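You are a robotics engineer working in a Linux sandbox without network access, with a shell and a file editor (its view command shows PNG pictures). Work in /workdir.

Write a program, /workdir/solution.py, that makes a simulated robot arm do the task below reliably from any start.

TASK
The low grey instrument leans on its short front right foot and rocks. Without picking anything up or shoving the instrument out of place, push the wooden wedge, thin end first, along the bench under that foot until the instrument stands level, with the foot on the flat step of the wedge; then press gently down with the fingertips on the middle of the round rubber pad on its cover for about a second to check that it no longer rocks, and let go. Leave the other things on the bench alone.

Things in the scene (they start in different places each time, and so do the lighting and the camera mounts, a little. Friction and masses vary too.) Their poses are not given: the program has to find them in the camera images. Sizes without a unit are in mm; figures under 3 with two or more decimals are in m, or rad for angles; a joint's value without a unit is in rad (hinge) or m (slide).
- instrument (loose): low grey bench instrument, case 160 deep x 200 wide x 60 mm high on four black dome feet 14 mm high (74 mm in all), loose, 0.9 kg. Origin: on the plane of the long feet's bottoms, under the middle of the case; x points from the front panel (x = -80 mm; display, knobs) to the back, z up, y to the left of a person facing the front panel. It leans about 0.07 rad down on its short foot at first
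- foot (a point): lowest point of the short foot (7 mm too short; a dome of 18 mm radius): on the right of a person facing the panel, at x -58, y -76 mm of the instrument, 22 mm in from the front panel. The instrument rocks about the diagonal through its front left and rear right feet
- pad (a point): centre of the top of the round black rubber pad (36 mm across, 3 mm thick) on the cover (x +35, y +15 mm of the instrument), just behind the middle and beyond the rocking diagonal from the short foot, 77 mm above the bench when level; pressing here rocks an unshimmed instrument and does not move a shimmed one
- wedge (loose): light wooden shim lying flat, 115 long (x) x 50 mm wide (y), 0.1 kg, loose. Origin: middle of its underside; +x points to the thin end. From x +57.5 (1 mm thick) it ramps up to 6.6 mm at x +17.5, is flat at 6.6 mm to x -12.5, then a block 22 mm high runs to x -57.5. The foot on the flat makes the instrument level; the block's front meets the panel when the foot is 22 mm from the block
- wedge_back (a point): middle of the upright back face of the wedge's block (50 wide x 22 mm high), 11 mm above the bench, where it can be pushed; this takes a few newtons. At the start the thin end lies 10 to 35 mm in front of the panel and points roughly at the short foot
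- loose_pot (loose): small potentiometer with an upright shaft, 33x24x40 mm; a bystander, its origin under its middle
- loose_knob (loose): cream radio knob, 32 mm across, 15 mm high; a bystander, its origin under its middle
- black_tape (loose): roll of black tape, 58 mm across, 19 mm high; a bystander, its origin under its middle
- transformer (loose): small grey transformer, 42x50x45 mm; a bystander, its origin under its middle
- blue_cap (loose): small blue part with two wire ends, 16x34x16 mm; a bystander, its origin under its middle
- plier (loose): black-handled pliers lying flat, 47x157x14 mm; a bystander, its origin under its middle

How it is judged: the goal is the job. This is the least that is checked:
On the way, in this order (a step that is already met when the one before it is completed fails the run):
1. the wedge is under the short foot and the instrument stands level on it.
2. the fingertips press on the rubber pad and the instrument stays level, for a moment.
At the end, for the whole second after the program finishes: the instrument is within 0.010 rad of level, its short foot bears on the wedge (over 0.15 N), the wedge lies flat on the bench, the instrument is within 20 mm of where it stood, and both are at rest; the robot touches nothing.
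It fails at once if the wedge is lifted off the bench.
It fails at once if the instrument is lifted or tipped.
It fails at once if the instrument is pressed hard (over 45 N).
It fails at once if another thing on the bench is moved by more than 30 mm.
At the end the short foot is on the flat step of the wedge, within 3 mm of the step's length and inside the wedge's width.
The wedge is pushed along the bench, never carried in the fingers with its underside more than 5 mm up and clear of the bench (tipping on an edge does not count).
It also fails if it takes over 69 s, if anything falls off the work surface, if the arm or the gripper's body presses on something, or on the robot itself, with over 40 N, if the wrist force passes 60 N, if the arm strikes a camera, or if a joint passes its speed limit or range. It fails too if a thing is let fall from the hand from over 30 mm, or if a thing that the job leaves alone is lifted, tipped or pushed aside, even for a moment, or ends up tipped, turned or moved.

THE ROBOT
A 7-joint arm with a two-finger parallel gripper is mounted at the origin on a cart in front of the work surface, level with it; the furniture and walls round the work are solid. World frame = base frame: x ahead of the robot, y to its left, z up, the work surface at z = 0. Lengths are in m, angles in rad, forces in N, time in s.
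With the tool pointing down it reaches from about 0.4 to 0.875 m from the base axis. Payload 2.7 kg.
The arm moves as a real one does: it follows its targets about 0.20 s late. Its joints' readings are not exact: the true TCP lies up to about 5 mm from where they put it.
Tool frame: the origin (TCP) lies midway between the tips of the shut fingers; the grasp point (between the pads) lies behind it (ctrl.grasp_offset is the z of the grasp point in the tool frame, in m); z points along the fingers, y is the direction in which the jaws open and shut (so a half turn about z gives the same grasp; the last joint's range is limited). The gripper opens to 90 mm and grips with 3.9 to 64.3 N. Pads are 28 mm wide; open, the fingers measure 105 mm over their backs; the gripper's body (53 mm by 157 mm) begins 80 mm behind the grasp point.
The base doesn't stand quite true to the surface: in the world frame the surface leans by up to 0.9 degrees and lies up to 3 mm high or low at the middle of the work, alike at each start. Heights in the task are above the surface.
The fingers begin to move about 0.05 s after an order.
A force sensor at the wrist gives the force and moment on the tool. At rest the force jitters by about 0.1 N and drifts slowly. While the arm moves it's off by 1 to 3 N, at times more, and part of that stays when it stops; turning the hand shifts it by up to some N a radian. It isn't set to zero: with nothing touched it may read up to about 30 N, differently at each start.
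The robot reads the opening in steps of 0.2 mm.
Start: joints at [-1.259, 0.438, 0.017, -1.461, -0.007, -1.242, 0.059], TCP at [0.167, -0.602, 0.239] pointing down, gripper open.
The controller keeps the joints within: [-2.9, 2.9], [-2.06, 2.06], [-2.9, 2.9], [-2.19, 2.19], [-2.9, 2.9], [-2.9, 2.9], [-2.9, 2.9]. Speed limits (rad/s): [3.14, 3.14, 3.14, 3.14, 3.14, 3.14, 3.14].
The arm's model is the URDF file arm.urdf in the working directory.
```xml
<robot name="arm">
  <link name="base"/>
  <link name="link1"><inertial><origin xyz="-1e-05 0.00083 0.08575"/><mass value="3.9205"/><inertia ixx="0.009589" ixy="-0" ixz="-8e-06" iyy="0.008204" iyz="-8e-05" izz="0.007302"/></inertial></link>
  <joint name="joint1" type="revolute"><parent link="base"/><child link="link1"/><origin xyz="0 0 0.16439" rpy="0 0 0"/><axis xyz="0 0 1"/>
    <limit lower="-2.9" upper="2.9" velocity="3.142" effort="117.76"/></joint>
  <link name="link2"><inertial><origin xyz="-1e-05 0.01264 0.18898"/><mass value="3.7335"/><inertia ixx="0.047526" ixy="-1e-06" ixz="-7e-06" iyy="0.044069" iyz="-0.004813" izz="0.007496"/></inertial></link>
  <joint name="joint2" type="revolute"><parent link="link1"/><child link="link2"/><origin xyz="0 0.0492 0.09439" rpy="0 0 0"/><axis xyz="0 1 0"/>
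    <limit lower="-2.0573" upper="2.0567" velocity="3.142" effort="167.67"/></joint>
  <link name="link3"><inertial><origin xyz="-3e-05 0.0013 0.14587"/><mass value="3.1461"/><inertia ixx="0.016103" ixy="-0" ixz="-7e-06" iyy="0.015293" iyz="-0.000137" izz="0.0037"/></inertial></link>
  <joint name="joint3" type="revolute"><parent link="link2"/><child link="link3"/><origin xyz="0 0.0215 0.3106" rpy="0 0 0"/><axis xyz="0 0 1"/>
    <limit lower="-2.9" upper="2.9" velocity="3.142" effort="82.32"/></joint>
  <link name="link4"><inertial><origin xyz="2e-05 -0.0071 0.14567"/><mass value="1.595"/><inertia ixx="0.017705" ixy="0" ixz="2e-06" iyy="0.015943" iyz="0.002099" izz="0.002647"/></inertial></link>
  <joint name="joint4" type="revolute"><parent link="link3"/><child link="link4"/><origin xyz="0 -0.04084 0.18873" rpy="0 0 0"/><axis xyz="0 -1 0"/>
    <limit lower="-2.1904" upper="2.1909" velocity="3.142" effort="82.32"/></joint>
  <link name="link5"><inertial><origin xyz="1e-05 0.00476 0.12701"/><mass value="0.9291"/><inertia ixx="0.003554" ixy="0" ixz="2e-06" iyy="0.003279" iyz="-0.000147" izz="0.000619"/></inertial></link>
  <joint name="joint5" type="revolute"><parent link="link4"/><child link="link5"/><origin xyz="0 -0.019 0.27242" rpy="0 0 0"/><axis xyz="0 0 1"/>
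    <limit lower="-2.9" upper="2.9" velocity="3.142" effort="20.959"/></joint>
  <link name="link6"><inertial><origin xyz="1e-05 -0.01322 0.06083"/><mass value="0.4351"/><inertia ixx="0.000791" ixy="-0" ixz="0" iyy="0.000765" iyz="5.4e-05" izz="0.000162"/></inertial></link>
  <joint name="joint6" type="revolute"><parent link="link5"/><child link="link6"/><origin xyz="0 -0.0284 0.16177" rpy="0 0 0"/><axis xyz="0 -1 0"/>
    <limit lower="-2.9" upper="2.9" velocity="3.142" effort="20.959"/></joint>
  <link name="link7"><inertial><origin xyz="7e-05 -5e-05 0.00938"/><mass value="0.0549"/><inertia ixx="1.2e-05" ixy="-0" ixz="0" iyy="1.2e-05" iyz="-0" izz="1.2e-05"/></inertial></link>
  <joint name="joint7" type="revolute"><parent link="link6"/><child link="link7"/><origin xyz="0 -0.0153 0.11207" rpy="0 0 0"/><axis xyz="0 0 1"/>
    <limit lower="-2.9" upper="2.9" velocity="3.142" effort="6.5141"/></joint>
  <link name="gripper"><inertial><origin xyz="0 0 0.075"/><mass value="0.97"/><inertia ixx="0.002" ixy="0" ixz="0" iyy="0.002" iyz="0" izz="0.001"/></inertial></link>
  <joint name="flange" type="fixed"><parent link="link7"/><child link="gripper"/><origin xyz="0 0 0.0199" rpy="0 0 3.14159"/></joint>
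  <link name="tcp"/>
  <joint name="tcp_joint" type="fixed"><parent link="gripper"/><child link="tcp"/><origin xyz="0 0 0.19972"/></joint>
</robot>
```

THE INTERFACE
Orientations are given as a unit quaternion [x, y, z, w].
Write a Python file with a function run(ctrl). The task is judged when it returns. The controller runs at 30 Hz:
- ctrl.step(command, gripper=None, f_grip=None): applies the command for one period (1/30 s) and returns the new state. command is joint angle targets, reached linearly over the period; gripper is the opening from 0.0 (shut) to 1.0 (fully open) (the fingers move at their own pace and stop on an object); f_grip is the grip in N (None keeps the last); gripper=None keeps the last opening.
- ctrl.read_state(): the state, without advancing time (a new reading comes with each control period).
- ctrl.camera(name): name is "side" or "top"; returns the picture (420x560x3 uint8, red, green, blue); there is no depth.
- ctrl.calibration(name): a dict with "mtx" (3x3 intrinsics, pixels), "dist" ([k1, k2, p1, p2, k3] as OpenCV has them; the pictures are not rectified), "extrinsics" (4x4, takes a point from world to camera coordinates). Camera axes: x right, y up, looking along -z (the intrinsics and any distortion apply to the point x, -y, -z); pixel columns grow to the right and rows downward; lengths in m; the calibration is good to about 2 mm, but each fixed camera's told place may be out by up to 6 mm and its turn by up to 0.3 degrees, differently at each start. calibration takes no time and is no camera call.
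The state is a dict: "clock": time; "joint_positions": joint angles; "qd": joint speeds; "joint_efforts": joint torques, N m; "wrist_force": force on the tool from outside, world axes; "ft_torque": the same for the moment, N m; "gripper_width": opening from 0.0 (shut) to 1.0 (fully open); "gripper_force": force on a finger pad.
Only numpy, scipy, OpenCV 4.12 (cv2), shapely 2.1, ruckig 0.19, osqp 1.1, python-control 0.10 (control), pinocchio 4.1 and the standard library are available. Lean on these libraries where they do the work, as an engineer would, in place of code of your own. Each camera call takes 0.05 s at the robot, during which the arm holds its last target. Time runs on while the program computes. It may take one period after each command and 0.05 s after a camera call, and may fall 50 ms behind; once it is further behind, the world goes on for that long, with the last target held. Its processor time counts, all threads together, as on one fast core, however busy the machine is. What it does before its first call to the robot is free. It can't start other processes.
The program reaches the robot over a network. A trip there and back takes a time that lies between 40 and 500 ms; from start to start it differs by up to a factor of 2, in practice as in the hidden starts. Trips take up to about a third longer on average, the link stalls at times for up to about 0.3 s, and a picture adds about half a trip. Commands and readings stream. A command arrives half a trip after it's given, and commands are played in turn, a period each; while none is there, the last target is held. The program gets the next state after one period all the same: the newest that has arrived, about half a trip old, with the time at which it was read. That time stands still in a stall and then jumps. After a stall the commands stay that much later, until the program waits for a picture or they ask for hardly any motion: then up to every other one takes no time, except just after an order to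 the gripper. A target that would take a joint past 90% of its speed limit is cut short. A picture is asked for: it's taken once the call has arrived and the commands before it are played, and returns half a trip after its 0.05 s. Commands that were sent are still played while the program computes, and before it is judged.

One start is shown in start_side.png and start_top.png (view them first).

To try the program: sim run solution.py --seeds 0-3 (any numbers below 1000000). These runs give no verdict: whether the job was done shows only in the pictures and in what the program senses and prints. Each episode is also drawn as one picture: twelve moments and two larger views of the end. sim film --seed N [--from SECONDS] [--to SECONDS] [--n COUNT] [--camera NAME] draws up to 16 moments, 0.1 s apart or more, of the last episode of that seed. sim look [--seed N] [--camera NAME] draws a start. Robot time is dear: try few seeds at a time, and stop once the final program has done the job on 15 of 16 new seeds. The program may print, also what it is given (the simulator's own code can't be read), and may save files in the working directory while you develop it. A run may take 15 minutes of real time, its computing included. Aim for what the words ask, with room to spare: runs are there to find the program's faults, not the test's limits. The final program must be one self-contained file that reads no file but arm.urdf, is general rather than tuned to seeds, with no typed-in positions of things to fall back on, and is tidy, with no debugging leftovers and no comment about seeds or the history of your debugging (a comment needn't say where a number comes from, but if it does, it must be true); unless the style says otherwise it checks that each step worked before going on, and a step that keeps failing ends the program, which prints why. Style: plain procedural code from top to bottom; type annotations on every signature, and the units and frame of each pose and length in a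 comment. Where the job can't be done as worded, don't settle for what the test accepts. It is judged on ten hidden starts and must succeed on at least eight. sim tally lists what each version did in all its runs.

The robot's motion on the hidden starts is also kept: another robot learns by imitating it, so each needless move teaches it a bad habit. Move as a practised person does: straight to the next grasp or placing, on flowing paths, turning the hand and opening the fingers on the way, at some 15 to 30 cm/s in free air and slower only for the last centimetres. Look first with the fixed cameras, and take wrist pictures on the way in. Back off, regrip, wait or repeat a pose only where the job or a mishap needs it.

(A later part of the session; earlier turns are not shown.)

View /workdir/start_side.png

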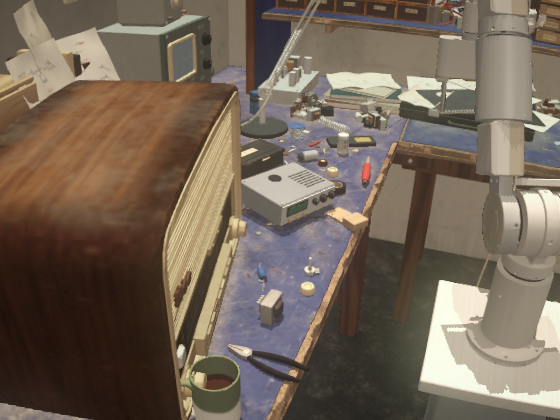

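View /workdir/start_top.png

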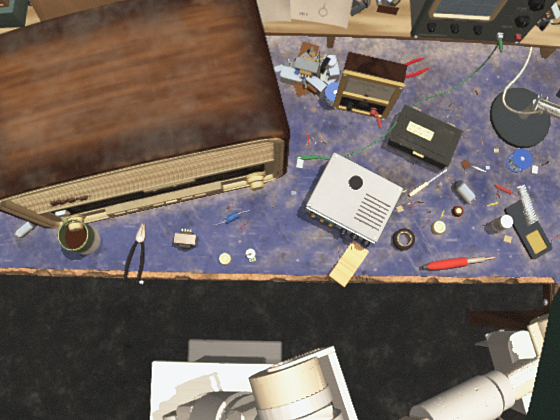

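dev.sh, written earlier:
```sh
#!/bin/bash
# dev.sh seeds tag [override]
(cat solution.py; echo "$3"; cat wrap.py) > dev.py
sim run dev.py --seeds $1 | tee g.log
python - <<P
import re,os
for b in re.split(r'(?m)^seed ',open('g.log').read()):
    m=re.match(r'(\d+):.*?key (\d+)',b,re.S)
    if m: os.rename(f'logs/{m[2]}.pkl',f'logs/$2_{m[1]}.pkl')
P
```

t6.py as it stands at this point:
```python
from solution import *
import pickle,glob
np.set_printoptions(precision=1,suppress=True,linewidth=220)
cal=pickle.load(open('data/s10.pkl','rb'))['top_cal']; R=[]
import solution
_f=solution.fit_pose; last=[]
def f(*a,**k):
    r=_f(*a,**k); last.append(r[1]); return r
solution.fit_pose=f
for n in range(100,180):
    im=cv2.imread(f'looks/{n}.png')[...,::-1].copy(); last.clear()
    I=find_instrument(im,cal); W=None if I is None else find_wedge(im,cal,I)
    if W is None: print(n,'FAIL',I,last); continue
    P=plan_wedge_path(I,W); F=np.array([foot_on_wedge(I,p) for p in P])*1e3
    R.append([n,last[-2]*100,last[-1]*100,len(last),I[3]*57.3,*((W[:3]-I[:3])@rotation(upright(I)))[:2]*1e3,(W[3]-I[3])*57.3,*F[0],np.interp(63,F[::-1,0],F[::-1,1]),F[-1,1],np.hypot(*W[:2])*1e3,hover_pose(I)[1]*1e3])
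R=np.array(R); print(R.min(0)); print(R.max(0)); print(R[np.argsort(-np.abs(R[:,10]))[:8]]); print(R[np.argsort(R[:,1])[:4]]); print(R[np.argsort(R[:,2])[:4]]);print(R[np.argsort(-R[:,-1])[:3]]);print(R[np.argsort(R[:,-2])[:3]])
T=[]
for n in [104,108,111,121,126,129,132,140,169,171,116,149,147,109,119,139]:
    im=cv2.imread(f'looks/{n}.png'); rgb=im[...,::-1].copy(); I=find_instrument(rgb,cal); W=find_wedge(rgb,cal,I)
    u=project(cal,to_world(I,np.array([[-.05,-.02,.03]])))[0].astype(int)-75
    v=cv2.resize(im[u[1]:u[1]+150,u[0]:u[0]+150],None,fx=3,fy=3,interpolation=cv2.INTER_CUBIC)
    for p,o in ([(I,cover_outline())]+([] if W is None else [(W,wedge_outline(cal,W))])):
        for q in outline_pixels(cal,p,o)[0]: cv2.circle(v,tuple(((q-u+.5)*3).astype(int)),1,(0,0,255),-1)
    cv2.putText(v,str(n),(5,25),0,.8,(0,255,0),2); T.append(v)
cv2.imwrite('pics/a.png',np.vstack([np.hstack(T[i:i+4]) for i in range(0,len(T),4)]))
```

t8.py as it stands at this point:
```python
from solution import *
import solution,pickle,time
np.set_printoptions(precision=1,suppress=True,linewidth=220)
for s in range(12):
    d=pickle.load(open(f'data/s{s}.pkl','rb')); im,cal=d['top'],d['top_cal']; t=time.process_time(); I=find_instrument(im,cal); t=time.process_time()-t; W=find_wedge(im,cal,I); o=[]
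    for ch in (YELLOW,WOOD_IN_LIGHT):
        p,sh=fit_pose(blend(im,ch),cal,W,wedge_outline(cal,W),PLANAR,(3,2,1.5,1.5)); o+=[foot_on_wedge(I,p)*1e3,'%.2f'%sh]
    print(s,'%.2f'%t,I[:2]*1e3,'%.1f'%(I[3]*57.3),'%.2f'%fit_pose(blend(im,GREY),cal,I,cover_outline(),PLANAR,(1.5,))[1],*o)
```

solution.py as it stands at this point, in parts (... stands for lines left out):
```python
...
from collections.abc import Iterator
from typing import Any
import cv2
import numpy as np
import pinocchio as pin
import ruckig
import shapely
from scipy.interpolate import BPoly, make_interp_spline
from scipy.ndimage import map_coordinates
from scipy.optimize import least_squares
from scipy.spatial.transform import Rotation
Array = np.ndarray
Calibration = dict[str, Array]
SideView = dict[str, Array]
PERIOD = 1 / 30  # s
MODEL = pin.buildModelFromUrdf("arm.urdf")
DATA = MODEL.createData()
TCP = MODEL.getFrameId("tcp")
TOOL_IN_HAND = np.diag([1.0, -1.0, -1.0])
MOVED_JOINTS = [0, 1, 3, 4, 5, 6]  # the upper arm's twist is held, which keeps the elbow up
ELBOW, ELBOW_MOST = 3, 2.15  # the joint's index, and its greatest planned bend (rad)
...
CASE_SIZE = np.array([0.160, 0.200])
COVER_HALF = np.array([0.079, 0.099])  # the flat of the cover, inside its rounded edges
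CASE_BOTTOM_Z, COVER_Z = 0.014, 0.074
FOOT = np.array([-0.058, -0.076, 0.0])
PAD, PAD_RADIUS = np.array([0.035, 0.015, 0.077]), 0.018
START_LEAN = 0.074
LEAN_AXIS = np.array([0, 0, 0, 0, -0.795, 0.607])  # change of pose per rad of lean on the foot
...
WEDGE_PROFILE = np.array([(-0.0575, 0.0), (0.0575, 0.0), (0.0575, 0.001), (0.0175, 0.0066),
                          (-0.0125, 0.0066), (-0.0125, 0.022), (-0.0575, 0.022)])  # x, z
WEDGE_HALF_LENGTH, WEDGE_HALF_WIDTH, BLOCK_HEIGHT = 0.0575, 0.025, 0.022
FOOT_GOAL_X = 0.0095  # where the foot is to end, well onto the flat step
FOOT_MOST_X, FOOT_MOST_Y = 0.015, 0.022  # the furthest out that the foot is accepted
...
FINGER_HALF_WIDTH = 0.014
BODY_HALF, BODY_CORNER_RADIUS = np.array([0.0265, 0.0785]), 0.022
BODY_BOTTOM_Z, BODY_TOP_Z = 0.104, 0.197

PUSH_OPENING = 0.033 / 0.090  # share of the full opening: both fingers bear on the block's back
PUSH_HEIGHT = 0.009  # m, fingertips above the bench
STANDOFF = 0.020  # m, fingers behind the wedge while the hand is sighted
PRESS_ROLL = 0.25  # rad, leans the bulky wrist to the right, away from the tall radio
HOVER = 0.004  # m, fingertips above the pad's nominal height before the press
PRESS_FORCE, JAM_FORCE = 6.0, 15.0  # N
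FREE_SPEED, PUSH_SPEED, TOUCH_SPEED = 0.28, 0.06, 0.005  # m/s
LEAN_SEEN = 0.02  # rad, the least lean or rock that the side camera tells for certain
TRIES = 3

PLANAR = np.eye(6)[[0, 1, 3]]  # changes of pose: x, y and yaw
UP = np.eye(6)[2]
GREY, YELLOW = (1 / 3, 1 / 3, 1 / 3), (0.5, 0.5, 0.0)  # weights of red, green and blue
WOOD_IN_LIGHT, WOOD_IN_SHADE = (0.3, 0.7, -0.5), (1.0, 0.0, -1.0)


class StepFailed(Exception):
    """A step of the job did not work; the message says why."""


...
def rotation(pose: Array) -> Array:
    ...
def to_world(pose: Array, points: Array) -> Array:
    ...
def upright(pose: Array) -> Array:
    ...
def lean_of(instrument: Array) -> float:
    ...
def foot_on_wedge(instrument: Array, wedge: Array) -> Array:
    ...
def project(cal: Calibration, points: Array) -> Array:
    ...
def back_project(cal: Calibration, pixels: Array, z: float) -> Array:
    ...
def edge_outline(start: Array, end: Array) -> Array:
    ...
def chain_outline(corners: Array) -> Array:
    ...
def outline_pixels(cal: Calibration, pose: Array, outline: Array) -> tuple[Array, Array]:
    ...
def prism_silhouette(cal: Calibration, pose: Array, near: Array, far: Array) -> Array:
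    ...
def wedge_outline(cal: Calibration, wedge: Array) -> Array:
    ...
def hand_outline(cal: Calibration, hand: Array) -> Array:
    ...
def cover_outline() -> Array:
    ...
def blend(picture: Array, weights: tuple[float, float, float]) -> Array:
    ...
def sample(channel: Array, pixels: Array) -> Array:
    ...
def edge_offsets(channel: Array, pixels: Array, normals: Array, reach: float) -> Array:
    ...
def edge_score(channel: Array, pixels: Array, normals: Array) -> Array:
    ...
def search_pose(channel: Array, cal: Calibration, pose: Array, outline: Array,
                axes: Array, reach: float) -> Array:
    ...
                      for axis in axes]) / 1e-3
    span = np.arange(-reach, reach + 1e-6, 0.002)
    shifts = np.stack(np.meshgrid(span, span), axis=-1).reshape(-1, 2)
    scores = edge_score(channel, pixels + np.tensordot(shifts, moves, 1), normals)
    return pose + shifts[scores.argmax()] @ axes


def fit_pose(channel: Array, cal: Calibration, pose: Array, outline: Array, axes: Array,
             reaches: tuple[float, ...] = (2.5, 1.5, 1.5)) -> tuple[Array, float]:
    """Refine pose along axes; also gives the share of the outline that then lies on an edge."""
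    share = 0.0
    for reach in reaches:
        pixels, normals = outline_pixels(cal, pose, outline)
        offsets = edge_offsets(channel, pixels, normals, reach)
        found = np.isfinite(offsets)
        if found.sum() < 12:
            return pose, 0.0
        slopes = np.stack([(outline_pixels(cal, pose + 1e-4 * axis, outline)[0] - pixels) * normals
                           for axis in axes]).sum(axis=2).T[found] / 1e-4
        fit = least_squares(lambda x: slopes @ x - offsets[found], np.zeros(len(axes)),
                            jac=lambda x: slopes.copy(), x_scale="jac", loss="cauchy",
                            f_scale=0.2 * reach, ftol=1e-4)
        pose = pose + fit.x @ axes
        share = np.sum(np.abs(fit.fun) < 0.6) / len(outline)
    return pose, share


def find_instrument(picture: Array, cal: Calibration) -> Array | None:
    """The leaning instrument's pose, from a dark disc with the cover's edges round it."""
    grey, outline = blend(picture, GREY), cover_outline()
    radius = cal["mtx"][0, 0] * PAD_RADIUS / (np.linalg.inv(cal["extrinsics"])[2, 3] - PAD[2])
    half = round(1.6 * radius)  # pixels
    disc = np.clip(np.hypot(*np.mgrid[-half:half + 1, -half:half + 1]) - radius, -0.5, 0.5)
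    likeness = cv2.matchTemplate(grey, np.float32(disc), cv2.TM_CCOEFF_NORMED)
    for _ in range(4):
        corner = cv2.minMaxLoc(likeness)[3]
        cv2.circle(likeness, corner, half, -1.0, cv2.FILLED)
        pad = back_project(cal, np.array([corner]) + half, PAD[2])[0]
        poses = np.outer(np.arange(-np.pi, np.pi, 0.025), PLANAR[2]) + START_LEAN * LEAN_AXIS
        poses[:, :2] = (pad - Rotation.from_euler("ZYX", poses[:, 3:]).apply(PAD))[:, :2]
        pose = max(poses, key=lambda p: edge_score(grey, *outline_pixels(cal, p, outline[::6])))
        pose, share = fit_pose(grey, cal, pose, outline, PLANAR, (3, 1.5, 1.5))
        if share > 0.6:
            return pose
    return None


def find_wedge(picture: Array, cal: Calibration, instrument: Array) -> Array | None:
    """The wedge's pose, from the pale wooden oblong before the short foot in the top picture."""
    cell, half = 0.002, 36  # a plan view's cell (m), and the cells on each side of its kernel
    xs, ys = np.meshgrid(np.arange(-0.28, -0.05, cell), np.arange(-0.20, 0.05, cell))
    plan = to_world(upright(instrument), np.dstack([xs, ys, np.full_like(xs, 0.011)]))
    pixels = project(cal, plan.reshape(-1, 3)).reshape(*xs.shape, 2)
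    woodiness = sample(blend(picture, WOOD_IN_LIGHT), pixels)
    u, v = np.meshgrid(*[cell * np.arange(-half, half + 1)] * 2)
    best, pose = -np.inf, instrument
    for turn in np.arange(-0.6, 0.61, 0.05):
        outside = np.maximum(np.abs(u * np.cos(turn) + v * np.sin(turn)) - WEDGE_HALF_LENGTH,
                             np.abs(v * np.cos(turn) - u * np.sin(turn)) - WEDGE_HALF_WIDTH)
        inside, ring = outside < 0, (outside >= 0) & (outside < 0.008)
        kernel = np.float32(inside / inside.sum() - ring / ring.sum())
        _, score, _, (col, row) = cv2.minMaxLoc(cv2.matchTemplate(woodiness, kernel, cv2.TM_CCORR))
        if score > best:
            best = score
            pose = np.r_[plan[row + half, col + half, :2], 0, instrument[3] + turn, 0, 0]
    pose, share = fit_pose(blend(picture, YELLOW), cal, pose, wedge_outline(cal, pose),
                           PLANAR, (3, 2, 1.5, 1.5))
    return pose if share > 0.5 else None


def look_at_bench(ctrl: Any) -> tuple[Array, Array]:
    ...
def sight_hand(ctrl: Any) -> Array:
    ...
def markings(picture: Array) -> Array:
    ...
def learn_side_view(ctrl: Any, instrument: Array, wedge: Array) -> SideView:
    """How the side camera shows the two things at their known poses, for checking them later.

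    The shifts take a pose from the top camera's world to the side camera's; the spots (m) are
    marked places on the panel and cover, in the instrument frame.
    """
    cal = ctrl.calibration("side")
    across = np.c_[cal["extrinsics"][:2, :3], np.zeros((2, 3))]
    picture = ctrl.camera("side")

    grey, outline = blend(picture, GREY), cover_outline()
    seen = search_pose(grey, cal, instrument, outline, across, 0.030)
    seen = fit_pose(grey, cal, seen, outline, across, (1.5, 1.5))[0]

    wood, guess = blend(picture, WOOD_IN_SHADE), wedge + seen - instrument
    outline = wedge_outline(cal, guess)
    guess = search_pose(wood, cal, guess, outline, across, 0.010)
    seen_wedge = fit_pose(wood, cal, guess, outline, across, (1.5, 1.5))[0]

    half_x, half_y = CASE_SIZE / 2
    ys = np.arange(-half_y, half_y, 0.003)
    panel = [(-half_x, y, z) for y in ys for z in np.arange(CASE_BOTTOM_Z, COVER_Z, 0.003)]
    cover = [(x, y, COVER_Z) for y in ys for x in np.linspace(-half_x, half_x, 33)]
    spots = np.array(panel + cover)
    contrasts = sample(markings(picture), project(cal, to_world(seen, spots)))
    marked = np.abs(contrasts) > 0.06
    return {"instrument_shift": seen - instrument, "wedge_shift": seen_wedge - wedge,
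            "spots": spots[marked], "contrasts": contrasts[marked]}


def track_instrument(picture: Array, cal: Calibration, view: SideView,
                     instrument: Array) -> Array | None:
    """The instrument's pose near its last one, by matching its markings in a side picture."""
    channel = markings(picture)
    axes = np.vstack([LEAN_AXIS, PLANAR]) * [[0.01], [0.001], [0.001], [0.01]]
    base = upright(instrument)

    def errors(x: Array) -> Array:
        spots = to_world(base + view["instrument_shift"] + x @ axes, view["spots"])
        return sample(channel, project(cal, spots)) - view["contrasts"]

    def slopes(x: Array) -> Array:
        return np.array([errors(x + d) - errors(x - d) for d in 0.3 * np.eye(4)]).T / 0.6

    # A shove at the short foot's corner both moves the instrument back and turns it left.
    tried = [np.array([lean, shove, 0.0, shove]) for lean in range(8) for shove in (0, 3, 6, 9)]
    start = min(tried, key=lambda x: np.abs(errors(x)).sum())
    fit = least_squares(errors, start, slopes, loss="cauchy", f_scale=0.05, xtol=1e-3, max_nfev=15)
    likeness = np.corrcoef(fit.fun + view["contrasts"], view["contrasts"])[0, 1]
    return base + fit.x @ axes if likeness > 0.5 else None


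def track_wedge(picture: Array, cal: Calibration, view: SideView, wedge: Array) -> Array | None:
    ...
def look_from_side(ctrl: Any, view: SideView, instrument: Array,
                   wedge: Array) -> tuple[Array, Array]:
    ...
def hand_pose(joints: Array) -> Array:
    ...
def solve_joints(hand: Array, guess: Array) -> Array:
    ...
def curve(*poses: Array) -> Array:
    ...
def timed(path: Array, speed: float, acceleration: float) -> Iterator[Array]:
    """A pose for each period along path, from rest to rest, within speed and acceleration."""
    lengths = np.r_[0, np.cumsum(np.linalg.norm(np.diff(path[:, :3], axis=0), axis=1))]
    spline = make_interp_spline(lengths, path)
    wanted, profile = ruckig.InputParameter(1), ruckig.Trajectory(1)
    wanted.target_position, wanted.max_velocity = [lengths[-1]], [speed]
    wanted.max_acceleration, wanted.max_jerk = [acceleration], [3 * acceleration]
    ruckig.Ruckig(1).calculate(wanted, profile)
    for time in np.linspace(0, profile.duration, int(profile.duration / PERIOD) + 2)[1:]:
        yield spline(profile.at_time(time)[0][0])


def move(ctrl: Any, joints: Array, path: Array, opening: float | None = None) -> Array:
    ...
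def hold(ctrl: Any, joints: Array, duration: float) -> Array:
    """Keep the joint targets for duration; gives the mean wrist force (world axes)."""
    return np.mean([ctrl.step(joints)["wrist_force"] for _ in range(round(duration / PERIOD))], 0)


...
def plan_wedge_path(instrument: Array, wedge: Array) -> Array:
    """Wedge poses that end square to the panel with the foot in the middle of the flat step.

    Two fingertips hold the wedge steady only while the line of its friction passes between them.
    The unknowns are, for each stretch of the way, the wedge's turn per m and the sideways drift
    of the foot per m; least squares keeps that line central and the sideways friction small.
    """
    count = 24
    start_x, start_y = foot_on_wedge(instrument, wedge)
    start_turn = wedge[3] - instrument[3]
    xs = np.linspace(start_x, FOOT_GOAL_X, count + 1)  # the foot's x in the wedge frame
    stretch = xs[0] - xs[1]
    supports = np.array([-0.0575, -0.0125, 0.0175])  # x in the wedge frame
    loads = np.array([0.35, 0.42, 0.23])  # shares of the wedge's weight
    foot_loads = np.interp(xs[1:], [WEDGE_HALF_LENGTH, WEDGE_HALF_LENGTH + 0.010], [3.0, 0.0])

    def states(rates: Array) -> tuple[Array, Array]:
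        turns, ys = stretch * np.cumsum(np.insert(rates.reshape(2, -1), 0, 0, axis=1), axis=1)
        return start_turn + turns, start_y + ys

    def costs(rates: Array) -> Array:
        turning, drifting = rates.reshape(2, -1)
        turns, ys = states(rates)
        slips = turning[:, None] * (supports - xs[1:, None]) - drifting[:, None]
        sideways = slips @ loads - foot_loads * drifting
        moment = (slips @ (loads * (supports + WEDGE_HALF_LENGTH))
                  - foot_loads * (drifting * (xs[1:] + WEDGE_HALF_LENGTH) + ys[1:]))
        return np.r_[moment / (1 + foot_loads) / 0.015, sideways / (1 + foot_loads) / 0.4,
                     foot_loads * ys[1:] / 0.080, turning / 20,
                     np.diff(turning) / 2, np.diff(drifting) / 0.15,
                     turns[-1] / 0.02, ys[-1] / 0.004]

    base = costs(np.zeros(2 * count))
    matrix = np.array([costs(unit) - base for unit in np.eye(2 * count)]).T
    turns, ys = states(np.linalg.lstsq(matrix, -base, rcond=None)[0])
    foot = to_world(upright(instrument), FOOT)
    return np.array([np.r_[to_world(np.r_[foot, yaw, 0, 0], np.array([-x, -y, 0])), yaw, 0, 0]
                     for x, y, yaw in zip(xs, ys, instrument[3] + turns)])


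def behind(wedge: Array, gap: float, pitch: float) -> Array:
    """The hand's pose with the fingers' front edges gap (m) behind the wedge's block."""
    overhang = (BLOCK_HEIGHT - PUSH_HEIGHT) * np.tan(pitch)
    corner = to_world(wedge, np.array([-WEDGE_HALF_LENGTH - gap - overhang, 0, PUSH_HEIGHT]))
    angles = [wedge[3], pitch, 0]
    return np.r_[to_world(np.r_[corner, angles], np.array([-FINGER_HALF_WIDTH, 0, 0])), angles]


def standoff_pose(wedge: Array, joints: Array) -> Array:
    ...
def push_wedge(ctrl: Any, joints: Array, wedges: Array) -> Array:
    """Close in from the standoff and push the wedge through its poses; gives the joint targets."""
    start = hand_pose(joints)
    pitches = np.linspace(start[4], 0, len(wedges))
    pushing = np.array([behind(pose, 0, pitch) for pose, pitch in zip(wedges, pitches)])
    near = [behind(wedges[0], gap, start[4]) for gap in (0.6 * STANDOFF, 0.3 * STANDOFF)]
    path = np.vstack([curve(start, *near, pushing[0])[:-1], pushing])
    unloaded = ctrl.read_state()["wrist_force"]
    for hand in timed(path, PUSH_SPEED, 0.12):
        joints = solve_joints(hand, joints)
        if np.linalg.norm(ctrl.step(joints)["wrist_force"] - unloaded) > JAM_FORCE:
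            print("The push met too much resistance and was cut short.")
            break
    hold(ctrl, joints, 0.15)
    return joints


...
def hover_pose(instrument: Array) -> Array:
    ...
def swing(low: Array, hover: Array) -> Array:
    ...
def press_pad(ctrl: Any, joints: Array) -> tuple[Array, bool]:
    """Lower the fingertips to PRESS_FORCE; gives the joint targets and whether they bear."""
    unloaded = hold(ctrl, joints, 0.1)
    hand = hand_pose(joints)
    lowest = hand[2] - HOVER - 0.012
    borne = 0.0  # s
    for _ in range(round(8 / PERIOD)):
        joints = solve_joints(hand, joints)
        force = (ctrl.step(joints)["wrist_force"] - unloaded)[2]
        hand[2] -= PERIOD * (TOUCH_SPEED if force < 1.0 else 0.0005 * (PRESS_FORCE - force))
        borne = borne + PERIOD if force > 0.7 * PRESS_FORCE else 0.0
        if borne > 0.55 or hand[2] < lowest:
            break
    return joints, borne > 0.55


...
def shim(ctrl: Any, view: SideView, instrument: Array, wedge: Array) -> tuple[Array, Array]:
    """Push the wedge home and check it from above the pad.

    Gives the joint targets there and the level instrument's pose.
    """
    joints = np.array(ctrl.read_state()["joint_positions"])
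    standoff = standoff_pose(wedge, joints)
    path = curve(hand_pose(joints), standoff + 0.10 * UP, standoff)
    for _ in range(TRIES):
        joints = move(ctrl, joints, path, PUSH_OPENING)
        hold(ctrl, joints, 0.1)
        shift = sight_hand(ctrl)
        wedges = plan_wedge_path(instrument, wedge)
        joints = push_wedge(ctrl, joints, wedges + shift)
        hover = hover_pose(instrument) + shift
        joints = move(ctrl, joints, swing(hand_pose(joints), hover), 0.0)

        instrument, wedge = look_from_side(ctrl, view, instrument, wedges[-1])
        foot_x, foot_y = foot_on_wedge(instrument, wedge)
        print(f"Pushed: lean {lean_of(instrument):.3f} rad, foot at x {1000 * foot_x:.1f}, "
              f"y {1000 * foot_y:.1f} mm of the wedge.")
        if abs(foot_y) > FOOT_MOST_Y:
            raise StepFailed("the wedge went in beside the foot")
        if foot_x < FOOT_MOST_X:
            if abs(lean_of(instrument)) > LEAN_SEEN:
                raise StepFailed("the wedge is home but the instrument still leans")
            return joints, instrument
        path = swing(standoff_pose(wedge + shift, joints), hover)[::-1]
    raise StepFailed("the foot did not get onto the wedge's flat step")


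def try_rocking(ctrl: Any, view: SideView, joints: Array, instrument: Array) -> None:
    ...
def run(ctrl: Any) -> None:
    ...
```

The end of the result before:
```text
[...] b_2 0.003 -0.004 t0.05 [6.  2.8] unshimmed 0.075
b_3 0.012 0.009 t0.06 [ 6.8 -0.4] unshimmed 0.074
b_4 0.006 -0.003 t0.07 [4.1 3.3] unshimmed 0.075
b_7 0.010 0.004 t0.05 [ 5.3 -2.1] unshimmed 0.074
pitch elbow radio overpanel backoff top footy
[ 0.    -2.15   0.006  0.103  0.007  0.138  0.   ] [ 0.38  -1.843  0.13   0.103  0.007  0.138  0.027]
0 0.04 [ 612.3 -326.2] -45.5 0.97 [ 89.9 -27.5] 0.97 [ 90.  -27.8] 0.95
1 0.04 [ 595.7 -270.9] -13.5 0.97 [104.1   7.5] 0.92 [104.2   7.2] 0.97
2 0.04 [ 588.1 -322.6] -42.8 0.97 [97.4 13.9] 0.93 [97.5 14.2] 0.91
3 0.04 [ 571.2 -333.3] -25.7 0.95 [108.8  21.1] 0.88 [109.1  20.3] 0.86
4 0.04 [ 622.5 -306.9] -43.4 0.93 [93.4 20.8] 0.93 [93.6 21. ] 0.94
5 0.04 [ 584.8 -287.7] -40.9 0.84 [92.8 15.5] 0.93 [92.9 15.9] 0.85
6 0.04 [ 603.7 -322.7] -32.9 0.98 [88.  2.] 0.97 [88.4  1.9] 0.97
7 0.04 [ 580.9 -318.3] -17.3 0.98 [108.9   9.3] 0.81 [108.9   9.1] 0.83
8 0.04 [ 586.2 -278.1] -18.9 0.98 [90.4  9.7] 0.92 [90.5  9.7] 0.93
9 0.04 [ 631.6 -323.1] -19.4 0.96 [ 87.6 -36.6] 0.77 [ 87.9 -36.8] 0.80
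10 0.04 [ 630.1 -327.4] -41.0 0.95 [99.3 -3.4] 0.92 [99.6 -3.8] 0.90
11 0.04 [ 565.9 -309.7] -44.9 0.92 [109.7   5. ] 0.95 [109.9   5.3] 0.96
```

```bash
cd /workdir; python - <<'E'
s=open('solution.py').read()
s=s.replace("GREY, YELLOW = (1 / 3, 1 / 3, 1 / 3), (0.5, 0.5, 0.0)  #","GREY = (1 / 3, 1 / 3, 1 / 3)  #")
s=s.replace("    woodiness = sample(blend(picture, WOOD_IN_LIGHT), pixels)\n","    wood = blend(picture, WOOD_IN_LIGHT)\n    woodiness = sample(wood, pixels)\n")
s=s.replace('''fit_pose(blend(picture, YELLOW), cal, pose, wedge_outline(cal, pose),
                           PLANAR, (3, 2, 1.5, 1.5))''','fit_pose(wood, cal, pose, wedge_outline(cal, pose), PLANAR, (3, 2, 1.5, 1.5))')
s=s.replace("WOOD_IN_LIGHT","WOOD_FROM_TOP").replace("WOOD_IN_SHADE","WOOD_FROM_SIDE")
open('solution.py','w').write(s)
E
cat > t9.py <<'E'
from solution import *
import pickle
np.set_printoptions(precision=3,suppress=True,linewidth=220)
cal=pickle.load(open('data/s10.pkl','rb'))['top_cal']; q0=np.array([-1.259, 0.438, 0.017, -1.461, -0.007, -1.242, 0.059]); R=[]; X=[]
for s in range(12):
    d=pickle.load(open(f'data/s{s}.pkl','rb')); X.append((s,d['top'],d['top_cal']))
X+=[(n,cv2.imread(f'looks/{n}.png')[...,::-1].copy(),cal) for n in range(100,180) if n!=126]
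for n,im,c in X:
    I=find_instrument(im,c); W=find_wedge(im,c,I)
    so=standoff_pose(W,q0); P=plan_wedge_path(I,W); pu=np.array([behind(p,0,k) for p,k in zip(P,np.linspace(so[4],0,len(P)))]); q=q0; b=(9,)
    for h in [so,*pu,*swing(pu[-1],hover_pose(I))]:
        q=solve_joints(h,q); T=DATA.oMi[6]; e=T.translation+T.rotation[:,1]*.115
        b=min(b,(np.linalg.norm(np.maximum([.60-e[0],-.15-e[1],e[2]-.39],0))-.04,*h[:3],*e))
    R.append([n,*b])
R=np.array(R); print(R[np.argsort(R[:,1])[:5]])
E
python t9.py; ./dev.sh 119,132,139,147 c ""
```

```text
[[ 10.      0.03    0.475  -0.294   0.009   0.536  -0.178   0.341]
 [170.      0.034   0.473  -0.299   0.009   0.535  -0.185   0.341]
 [125.      0.036   0.474  -0.306   0.009   0.536  -0.192   0.341]
 [  0.      0.037   0.466  -0.276   0.009   0.524  -0.159   0.341]
 [  4.      0.037   0.466  -0.27    0.009   0.523  -0.153   0.341]]
seed 119: ran (14.55 s, 0.19 s of it while the program computed)
  peaks (forces smoothed over 0.04 s; joint_speed as a share of its limit): {'wrist_N': 10.75, 'joint_speed': 0.26}
  printed:
    Pushed: lean 0.001 rad, foot at x 10.5, y -11.6 mm of the wedge.
    Pressed: the instrument stands firm (it gave 0.003 rad).
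    key 83715
seed 132: ran (13.55 s, 0.19 s of it while the program computed)
  peaks (forces smoothed over 0.04 s; joint_speed as a share of its limit): {'wrist_N': 8.38, 'joint_speed': 0.24}
  printed:
    Pushed: lean 0.006 rad, foot at x 8.1, y -7.1 mm of the wedge.
    Pressed: the instrument stands firm (it gave 0.004 rad).
    key 91123
seed 139: ran (13.79 s, 0.15 s of it while the program computed)
  peaks (forces smoothed over 0.04 s; joint_speed as a share of its limit): {'wrist_N': 10.05, 'joint_speed': 0.27}
  printed:
    Pushed: lean 0.004 rad, foot at x 9.5, y 9.3 mm of the wedge.
    Pressed: the instrument stands firm (it gave 0.010 rad).
    key 61871
seed 147: ran (14.11 s, 0.15 s of it while the program computed)
  peaks (forces smoothed over 0.04 s; joint_speed as a share of its limit): {'wrist_N': 11.3, 'joint_speed': 0.25}
  printed:
    Pushed: lean 0.008 rad, foot at x 9.0, y -7.4 mm of the wedge.
    Pressed: the instrument stands firm (it gave 0.010 rad).
    key 07161
seed 119 drawn, picture: /workdir/pics/film_28_119.png
seed 132 drawn, picture: /workdir/pics/film_28_132.png
seed 139 drawn, picture: /workdir/pics/film_28_139.png
seed 147 drawn, picture: /workdir/pics/film_28_147.png
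4 run
```

```bash
cd /workdir; sed -i 's/u=np.round(project(cal\[s\[.cam.\]\],to_world(I,np.array(\[\[-.09,-.05,.03\]\])))\[0\]).astype(int)-50/u=np.round(project(cal[s["cam"]],to_world(I,np.array([[-.05,-.03,.03]])))[0]).astype(int)-50/' an.py; python an.py c 119,132,139,147 "[0,2,3,4]"; sim film --seed 139 --from 4 --to 10 --n 16 --camera side
```

View /workdir/pics/a.png

View /workdir/pics/b.png

```text
picture: /workdir/pics/part_0_139.png
```

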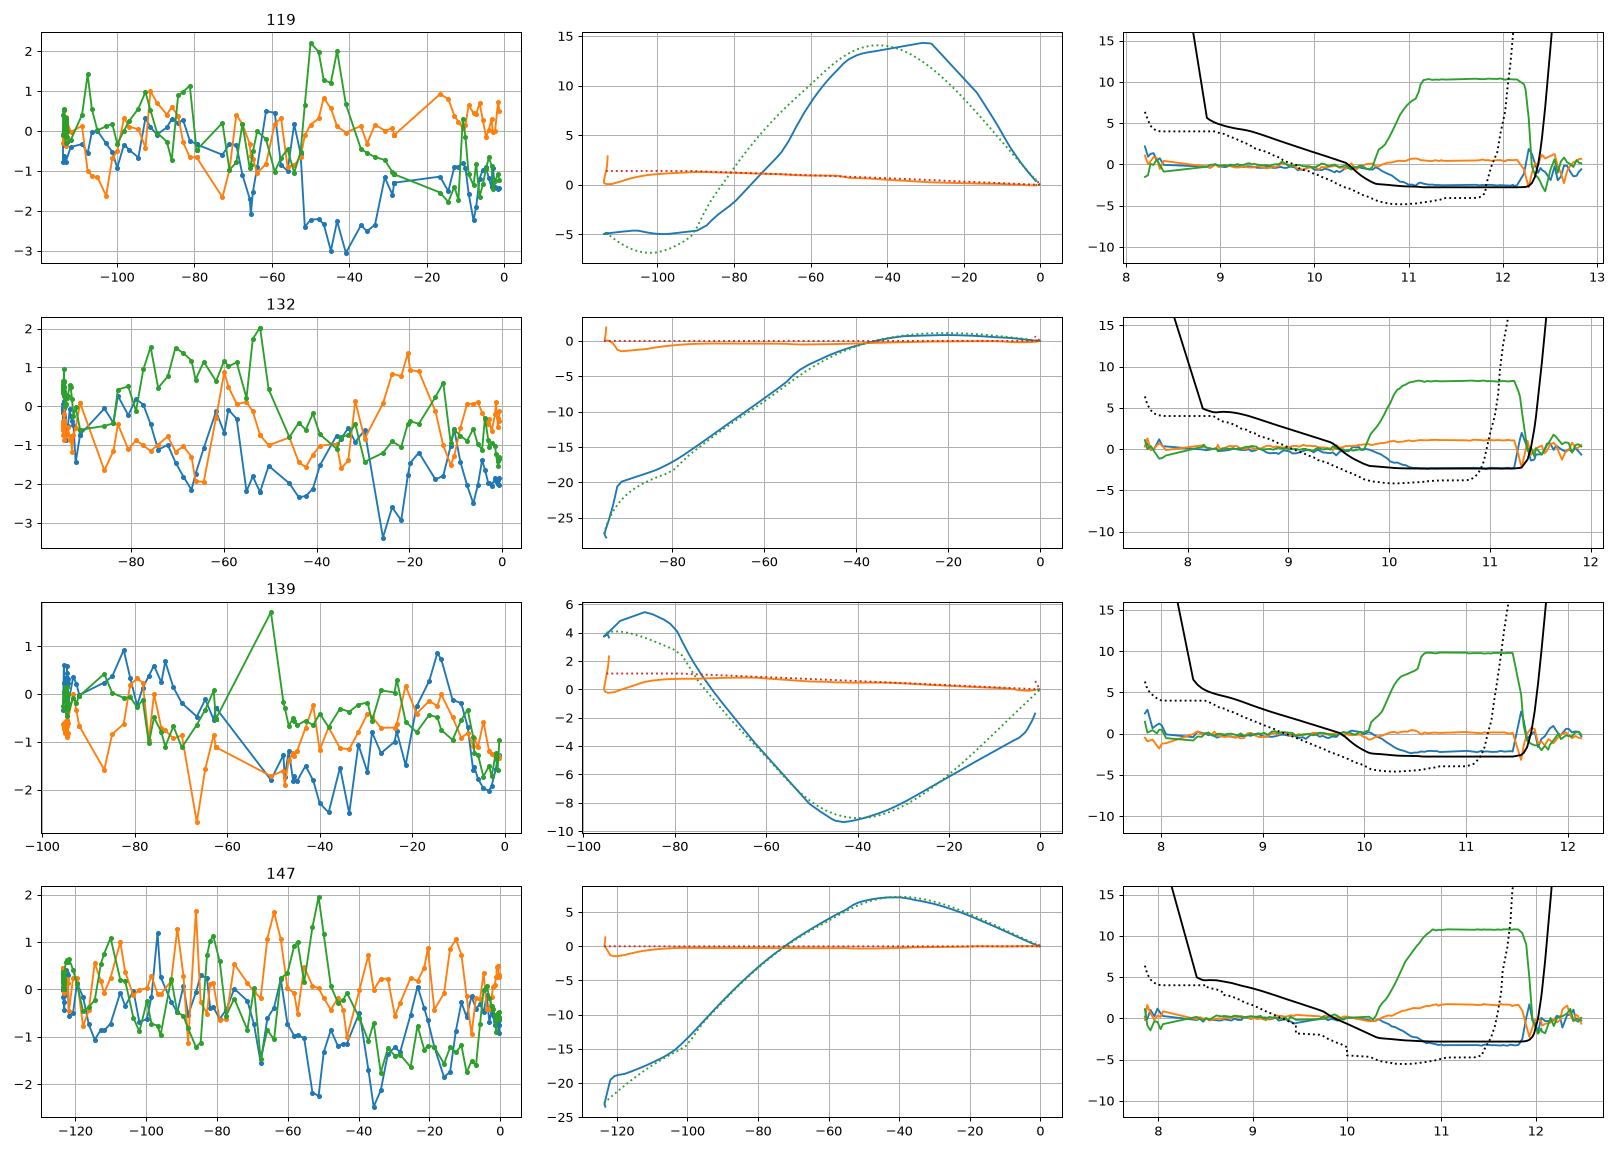

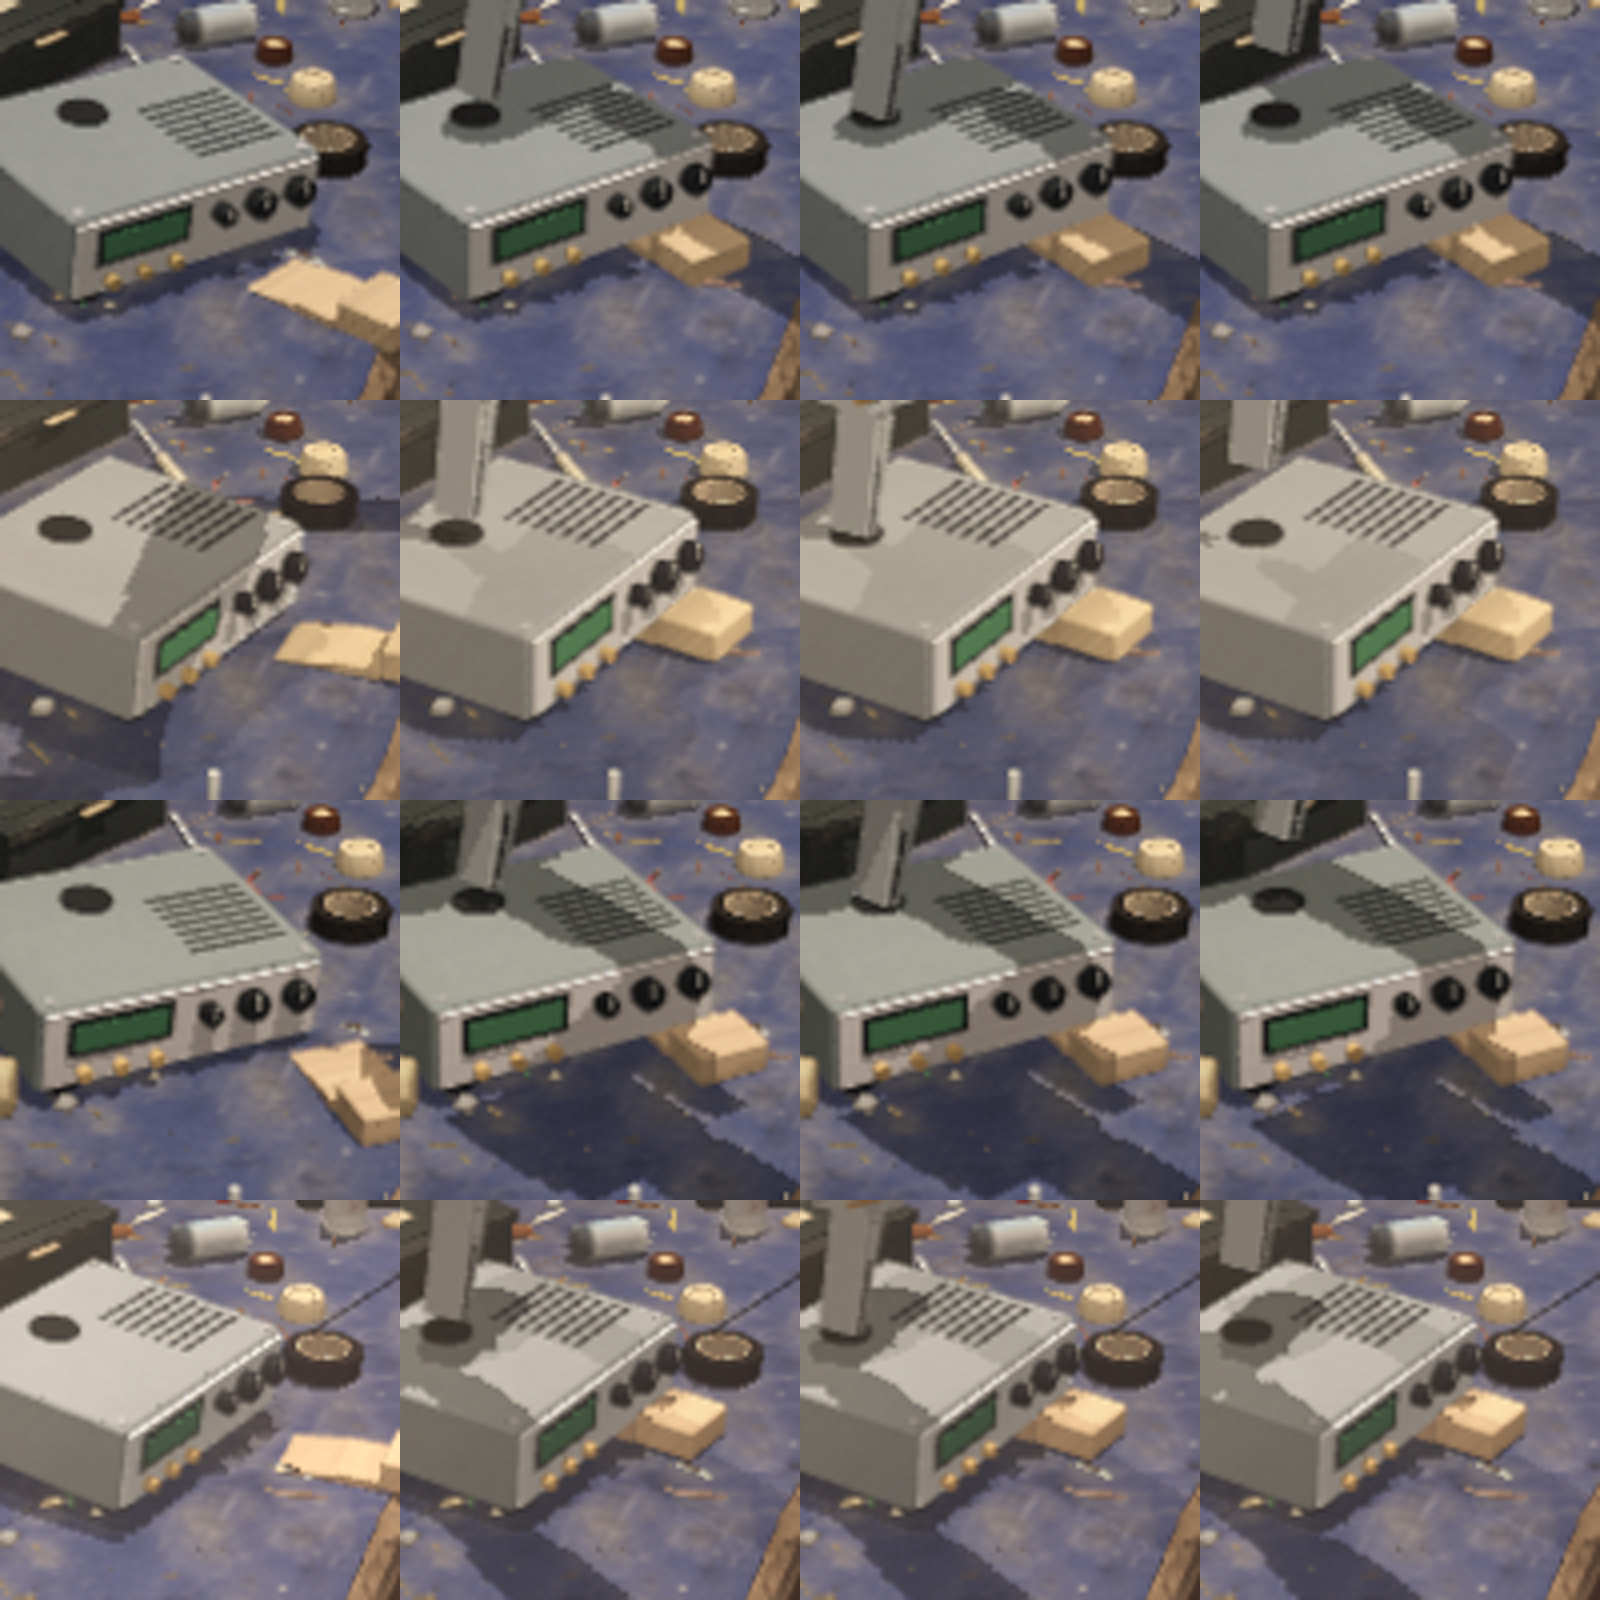

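```bash
cd /workdir; python - <<'E'
s=open('solution.py').read()
def rep(a,b):
    global s
    assert s.count(a)==1,a
    s=s.replace(a,b)
rep("HOVER = 0.004","HOVER = 0.003"); rep("0.28, 0.06, 0.005","0.28, 0.06, 0.004")
rep("(0.6 * STANDOFF, 0.3 * STANDOFF)","(0.4 * STANDOFF, 0.2 * STANDOFF)")
rep("across, 0.010)","across, 0.006)")
rep('''        fit = least_squares(lambda x: slopes @ x - offsets[found], np.zeros(len(axes)),
                            jac=lambda x: slopes.copy(), x_scale="jac", loss="cauchy",
                            f_scale=0.2 * reach, ftol=1e-4)
''','''        fit = least_squares(misfit, np.zeros(len(axes)), args=(slopes, offsets[found]),
                            x_scale="jac", loss="cauchy", f_scale=0.2 * reach, ftol=1e-4)
''')
rep('''def fit_pose(''','''def misfit(change: Array, slopes: Array, offsets: Array) -> Array:
    """Pixels left between an outline and its edges after a small change of pose."""
    return slopes @ change - offsets


def fit_pose(''')
rep('''        pose = max(poses, key=lambda p: edge_score(grey, *outline_pixels(cal, p, outline[::6])))
        pose, share = fit_pose(grey, cal, pose, outline, PLANAR, (3, 1.5, 1.5))
''','''        scores = [edge_score(grey, *outline_pixels(cal, pose, outline[::6])) for pose in poses]
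        pose, share = fit_pose(grey, cal, poses[np.argmax(scores)], outline, PLANAR, (3, 1.5, 1.5))
''')
rep("    start = min(tried, key=lambda x: np.abs(errors(x)).sum())\n","    start = tried[np.argmin([np.abs(errors(x)).sum() for x in tried])]\n")
rep('''    base = upright(instrument)

''','''    base = upright(instrument)

''')
rep('''    axes = np.vstack([LEAN_AXIS, PLANAR]) *''','''    # The unknowns are lean (0.01 rad), x and y (mm, world) and yaw (0.01 rad).
    axes = np.vstack([LEAN_AXIS, PLANAR]) *''')
rep('''    xs, ys = np.meshgrid(np.arange(-0.28''','''    # The bench before the short foot, in the instrument frame (m).
    xs, ys = np.meshgrid(np.arange(-0.28''')
rep('from rest to rest, within speed and acceleration."""','rest to rest; the limits are in m/s and m/s^2."""')
rep('for duration; gives the mean wrist force (world axes)','for duration (s); gives the mean wrist force (N, world axes)')
rep('''reaches: tuple[float, ...] = (2.5, 1.5, 1.5)) -> tuple[Array, float]:
    """Refine pose along axes; also gives the share of the outline that then lies on an edge."""''','''reaches: tuple[float, ...]) -> tuple[Array, float]:
    """Refine pose along axes, once for each reach (pixels).

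    Also gives the share of the outline that then lies on an edge.
    """''')
rep('''        instrument, wedge = look_from_side(ctrl, view, instrument, wedges[-1])
''','''        instrument, wedge = look_from_side(ctrl, view, instrument, wedges[-1])
        shove = np.linalg.norm(instrument[:2] - stood)
''')
rep('''    standoff = standoff_pose(wedge, joints)
    path =''','''    stood = instrument[:2]  # m, world
    standoff = standoff_pose(wedge, joints)
    path =''')
rep('''mm of the wedge.")''','''mm of the wedge, instrument moved {1000 * shove:.1f} mm.")''')
rep('''    return np.r_[to_world(np.r_[corner''','''    return np.r_[to_world(np.r_[corner''')
rep("    return np.array([np.r_[to_world(np.r_[foot","    return np.array([np.r_[to_world(np.r_[foot")
rep("    foot_loads = np.interp(","    # The foot's drag, as a multiple of the wedge's own, sets in as it meets the thin end.\n    foot_loads = np.interp(")
rep("    lowest = hand[2] - HOVER - 0.012\n","    lowest = hand[2] - HOVER - 0.012  # m, world\n")
open('solution.py','w').write(s)
E
awk 'length>100' solution.py; python t5.py | head -8
cat > ov.py <<'E'
_pl=plan_wedge_path; _n=[0]
def plan_wedge_path(i,w):
    global FOOT_GOAL_X
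    FOOT_GOAL_X=0.0095 if _n[0] else 0.030; _n[0]+=1
    return _pl(i,w)
E
./dev.sh 5,112 d "$(cat ov.py)"
```

```text
a_0 0.004 -0.006 t0.05 [6.2 5.3] unshimmed 0.074
a_1 0.005 0.001 t0.07 [ 4.4 -1.5] unshimmed 0.074
a_9 0.005 0.001 t0.07 [  5.1 -12.2] unshimmed 0.074
a_11 0.002 -0.005 t0.05 [5.8 0.3] unshimmed 0.075
b_2 0.003 -0.004 t0.06 [6.1 2.9] unshimmed 0.075
b_3 0.012 0.009 t0.06 [ 6.9 -0.8] unshimmed 0.074
b_4 0.006 -0.003 t0.08 [4.4 4. ] unshimmed 0.075
b_7 0.010 0.004 t0.05 [ 5.4 -2.2] unshimmed 0.074
seed 5: ran (20.31 s, 0.28 s of it while the program computed)
  peaks (forces smoothed over 0.04 s; joint_speed as a share of its limit): {'wrist_N': 8.94, 'joint_speed': 0.26}
  printed:
    Pushed: lean 0.028 rad, foot at x 30.2, y 2.2 mm of the wedge, instrument moved 0.6 mm.
    Pushed: lean 0.004 rad, foot at x 7.9, y 3.3 mm of the wedge, instrument moved 0.2 mm.
    Pressed: the instrument stands firm (it gave 0.003 rad).
    key 28086
seed 112: ran (20.9 s, 0.21 s of it while the program computed)
  peaks (forces smoothed over 0.04 s; joint_speed as a share of its limit): {'wrist_N': 9.66, 'joint_speed': 0.33}
  printed:
    Pushed: lean 0.020 rad, foot at x 28.6, y 4.6 mm of the wedge, instrument moved 0.3 mm.
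    Pushed: lean 0.004 rad, foot at x 8.9, y 4.9 mm of the wedge, instrument moved 0.4 mm.
    Pressed: the instrument stands firm (it gave 0.008 rad).
    key 99601
seed 5 drawn, picture: /workdir/pics/film_30_5.png
seed 112 drawn, picture: /workdir/pics/film_30_112.png
2 run
```

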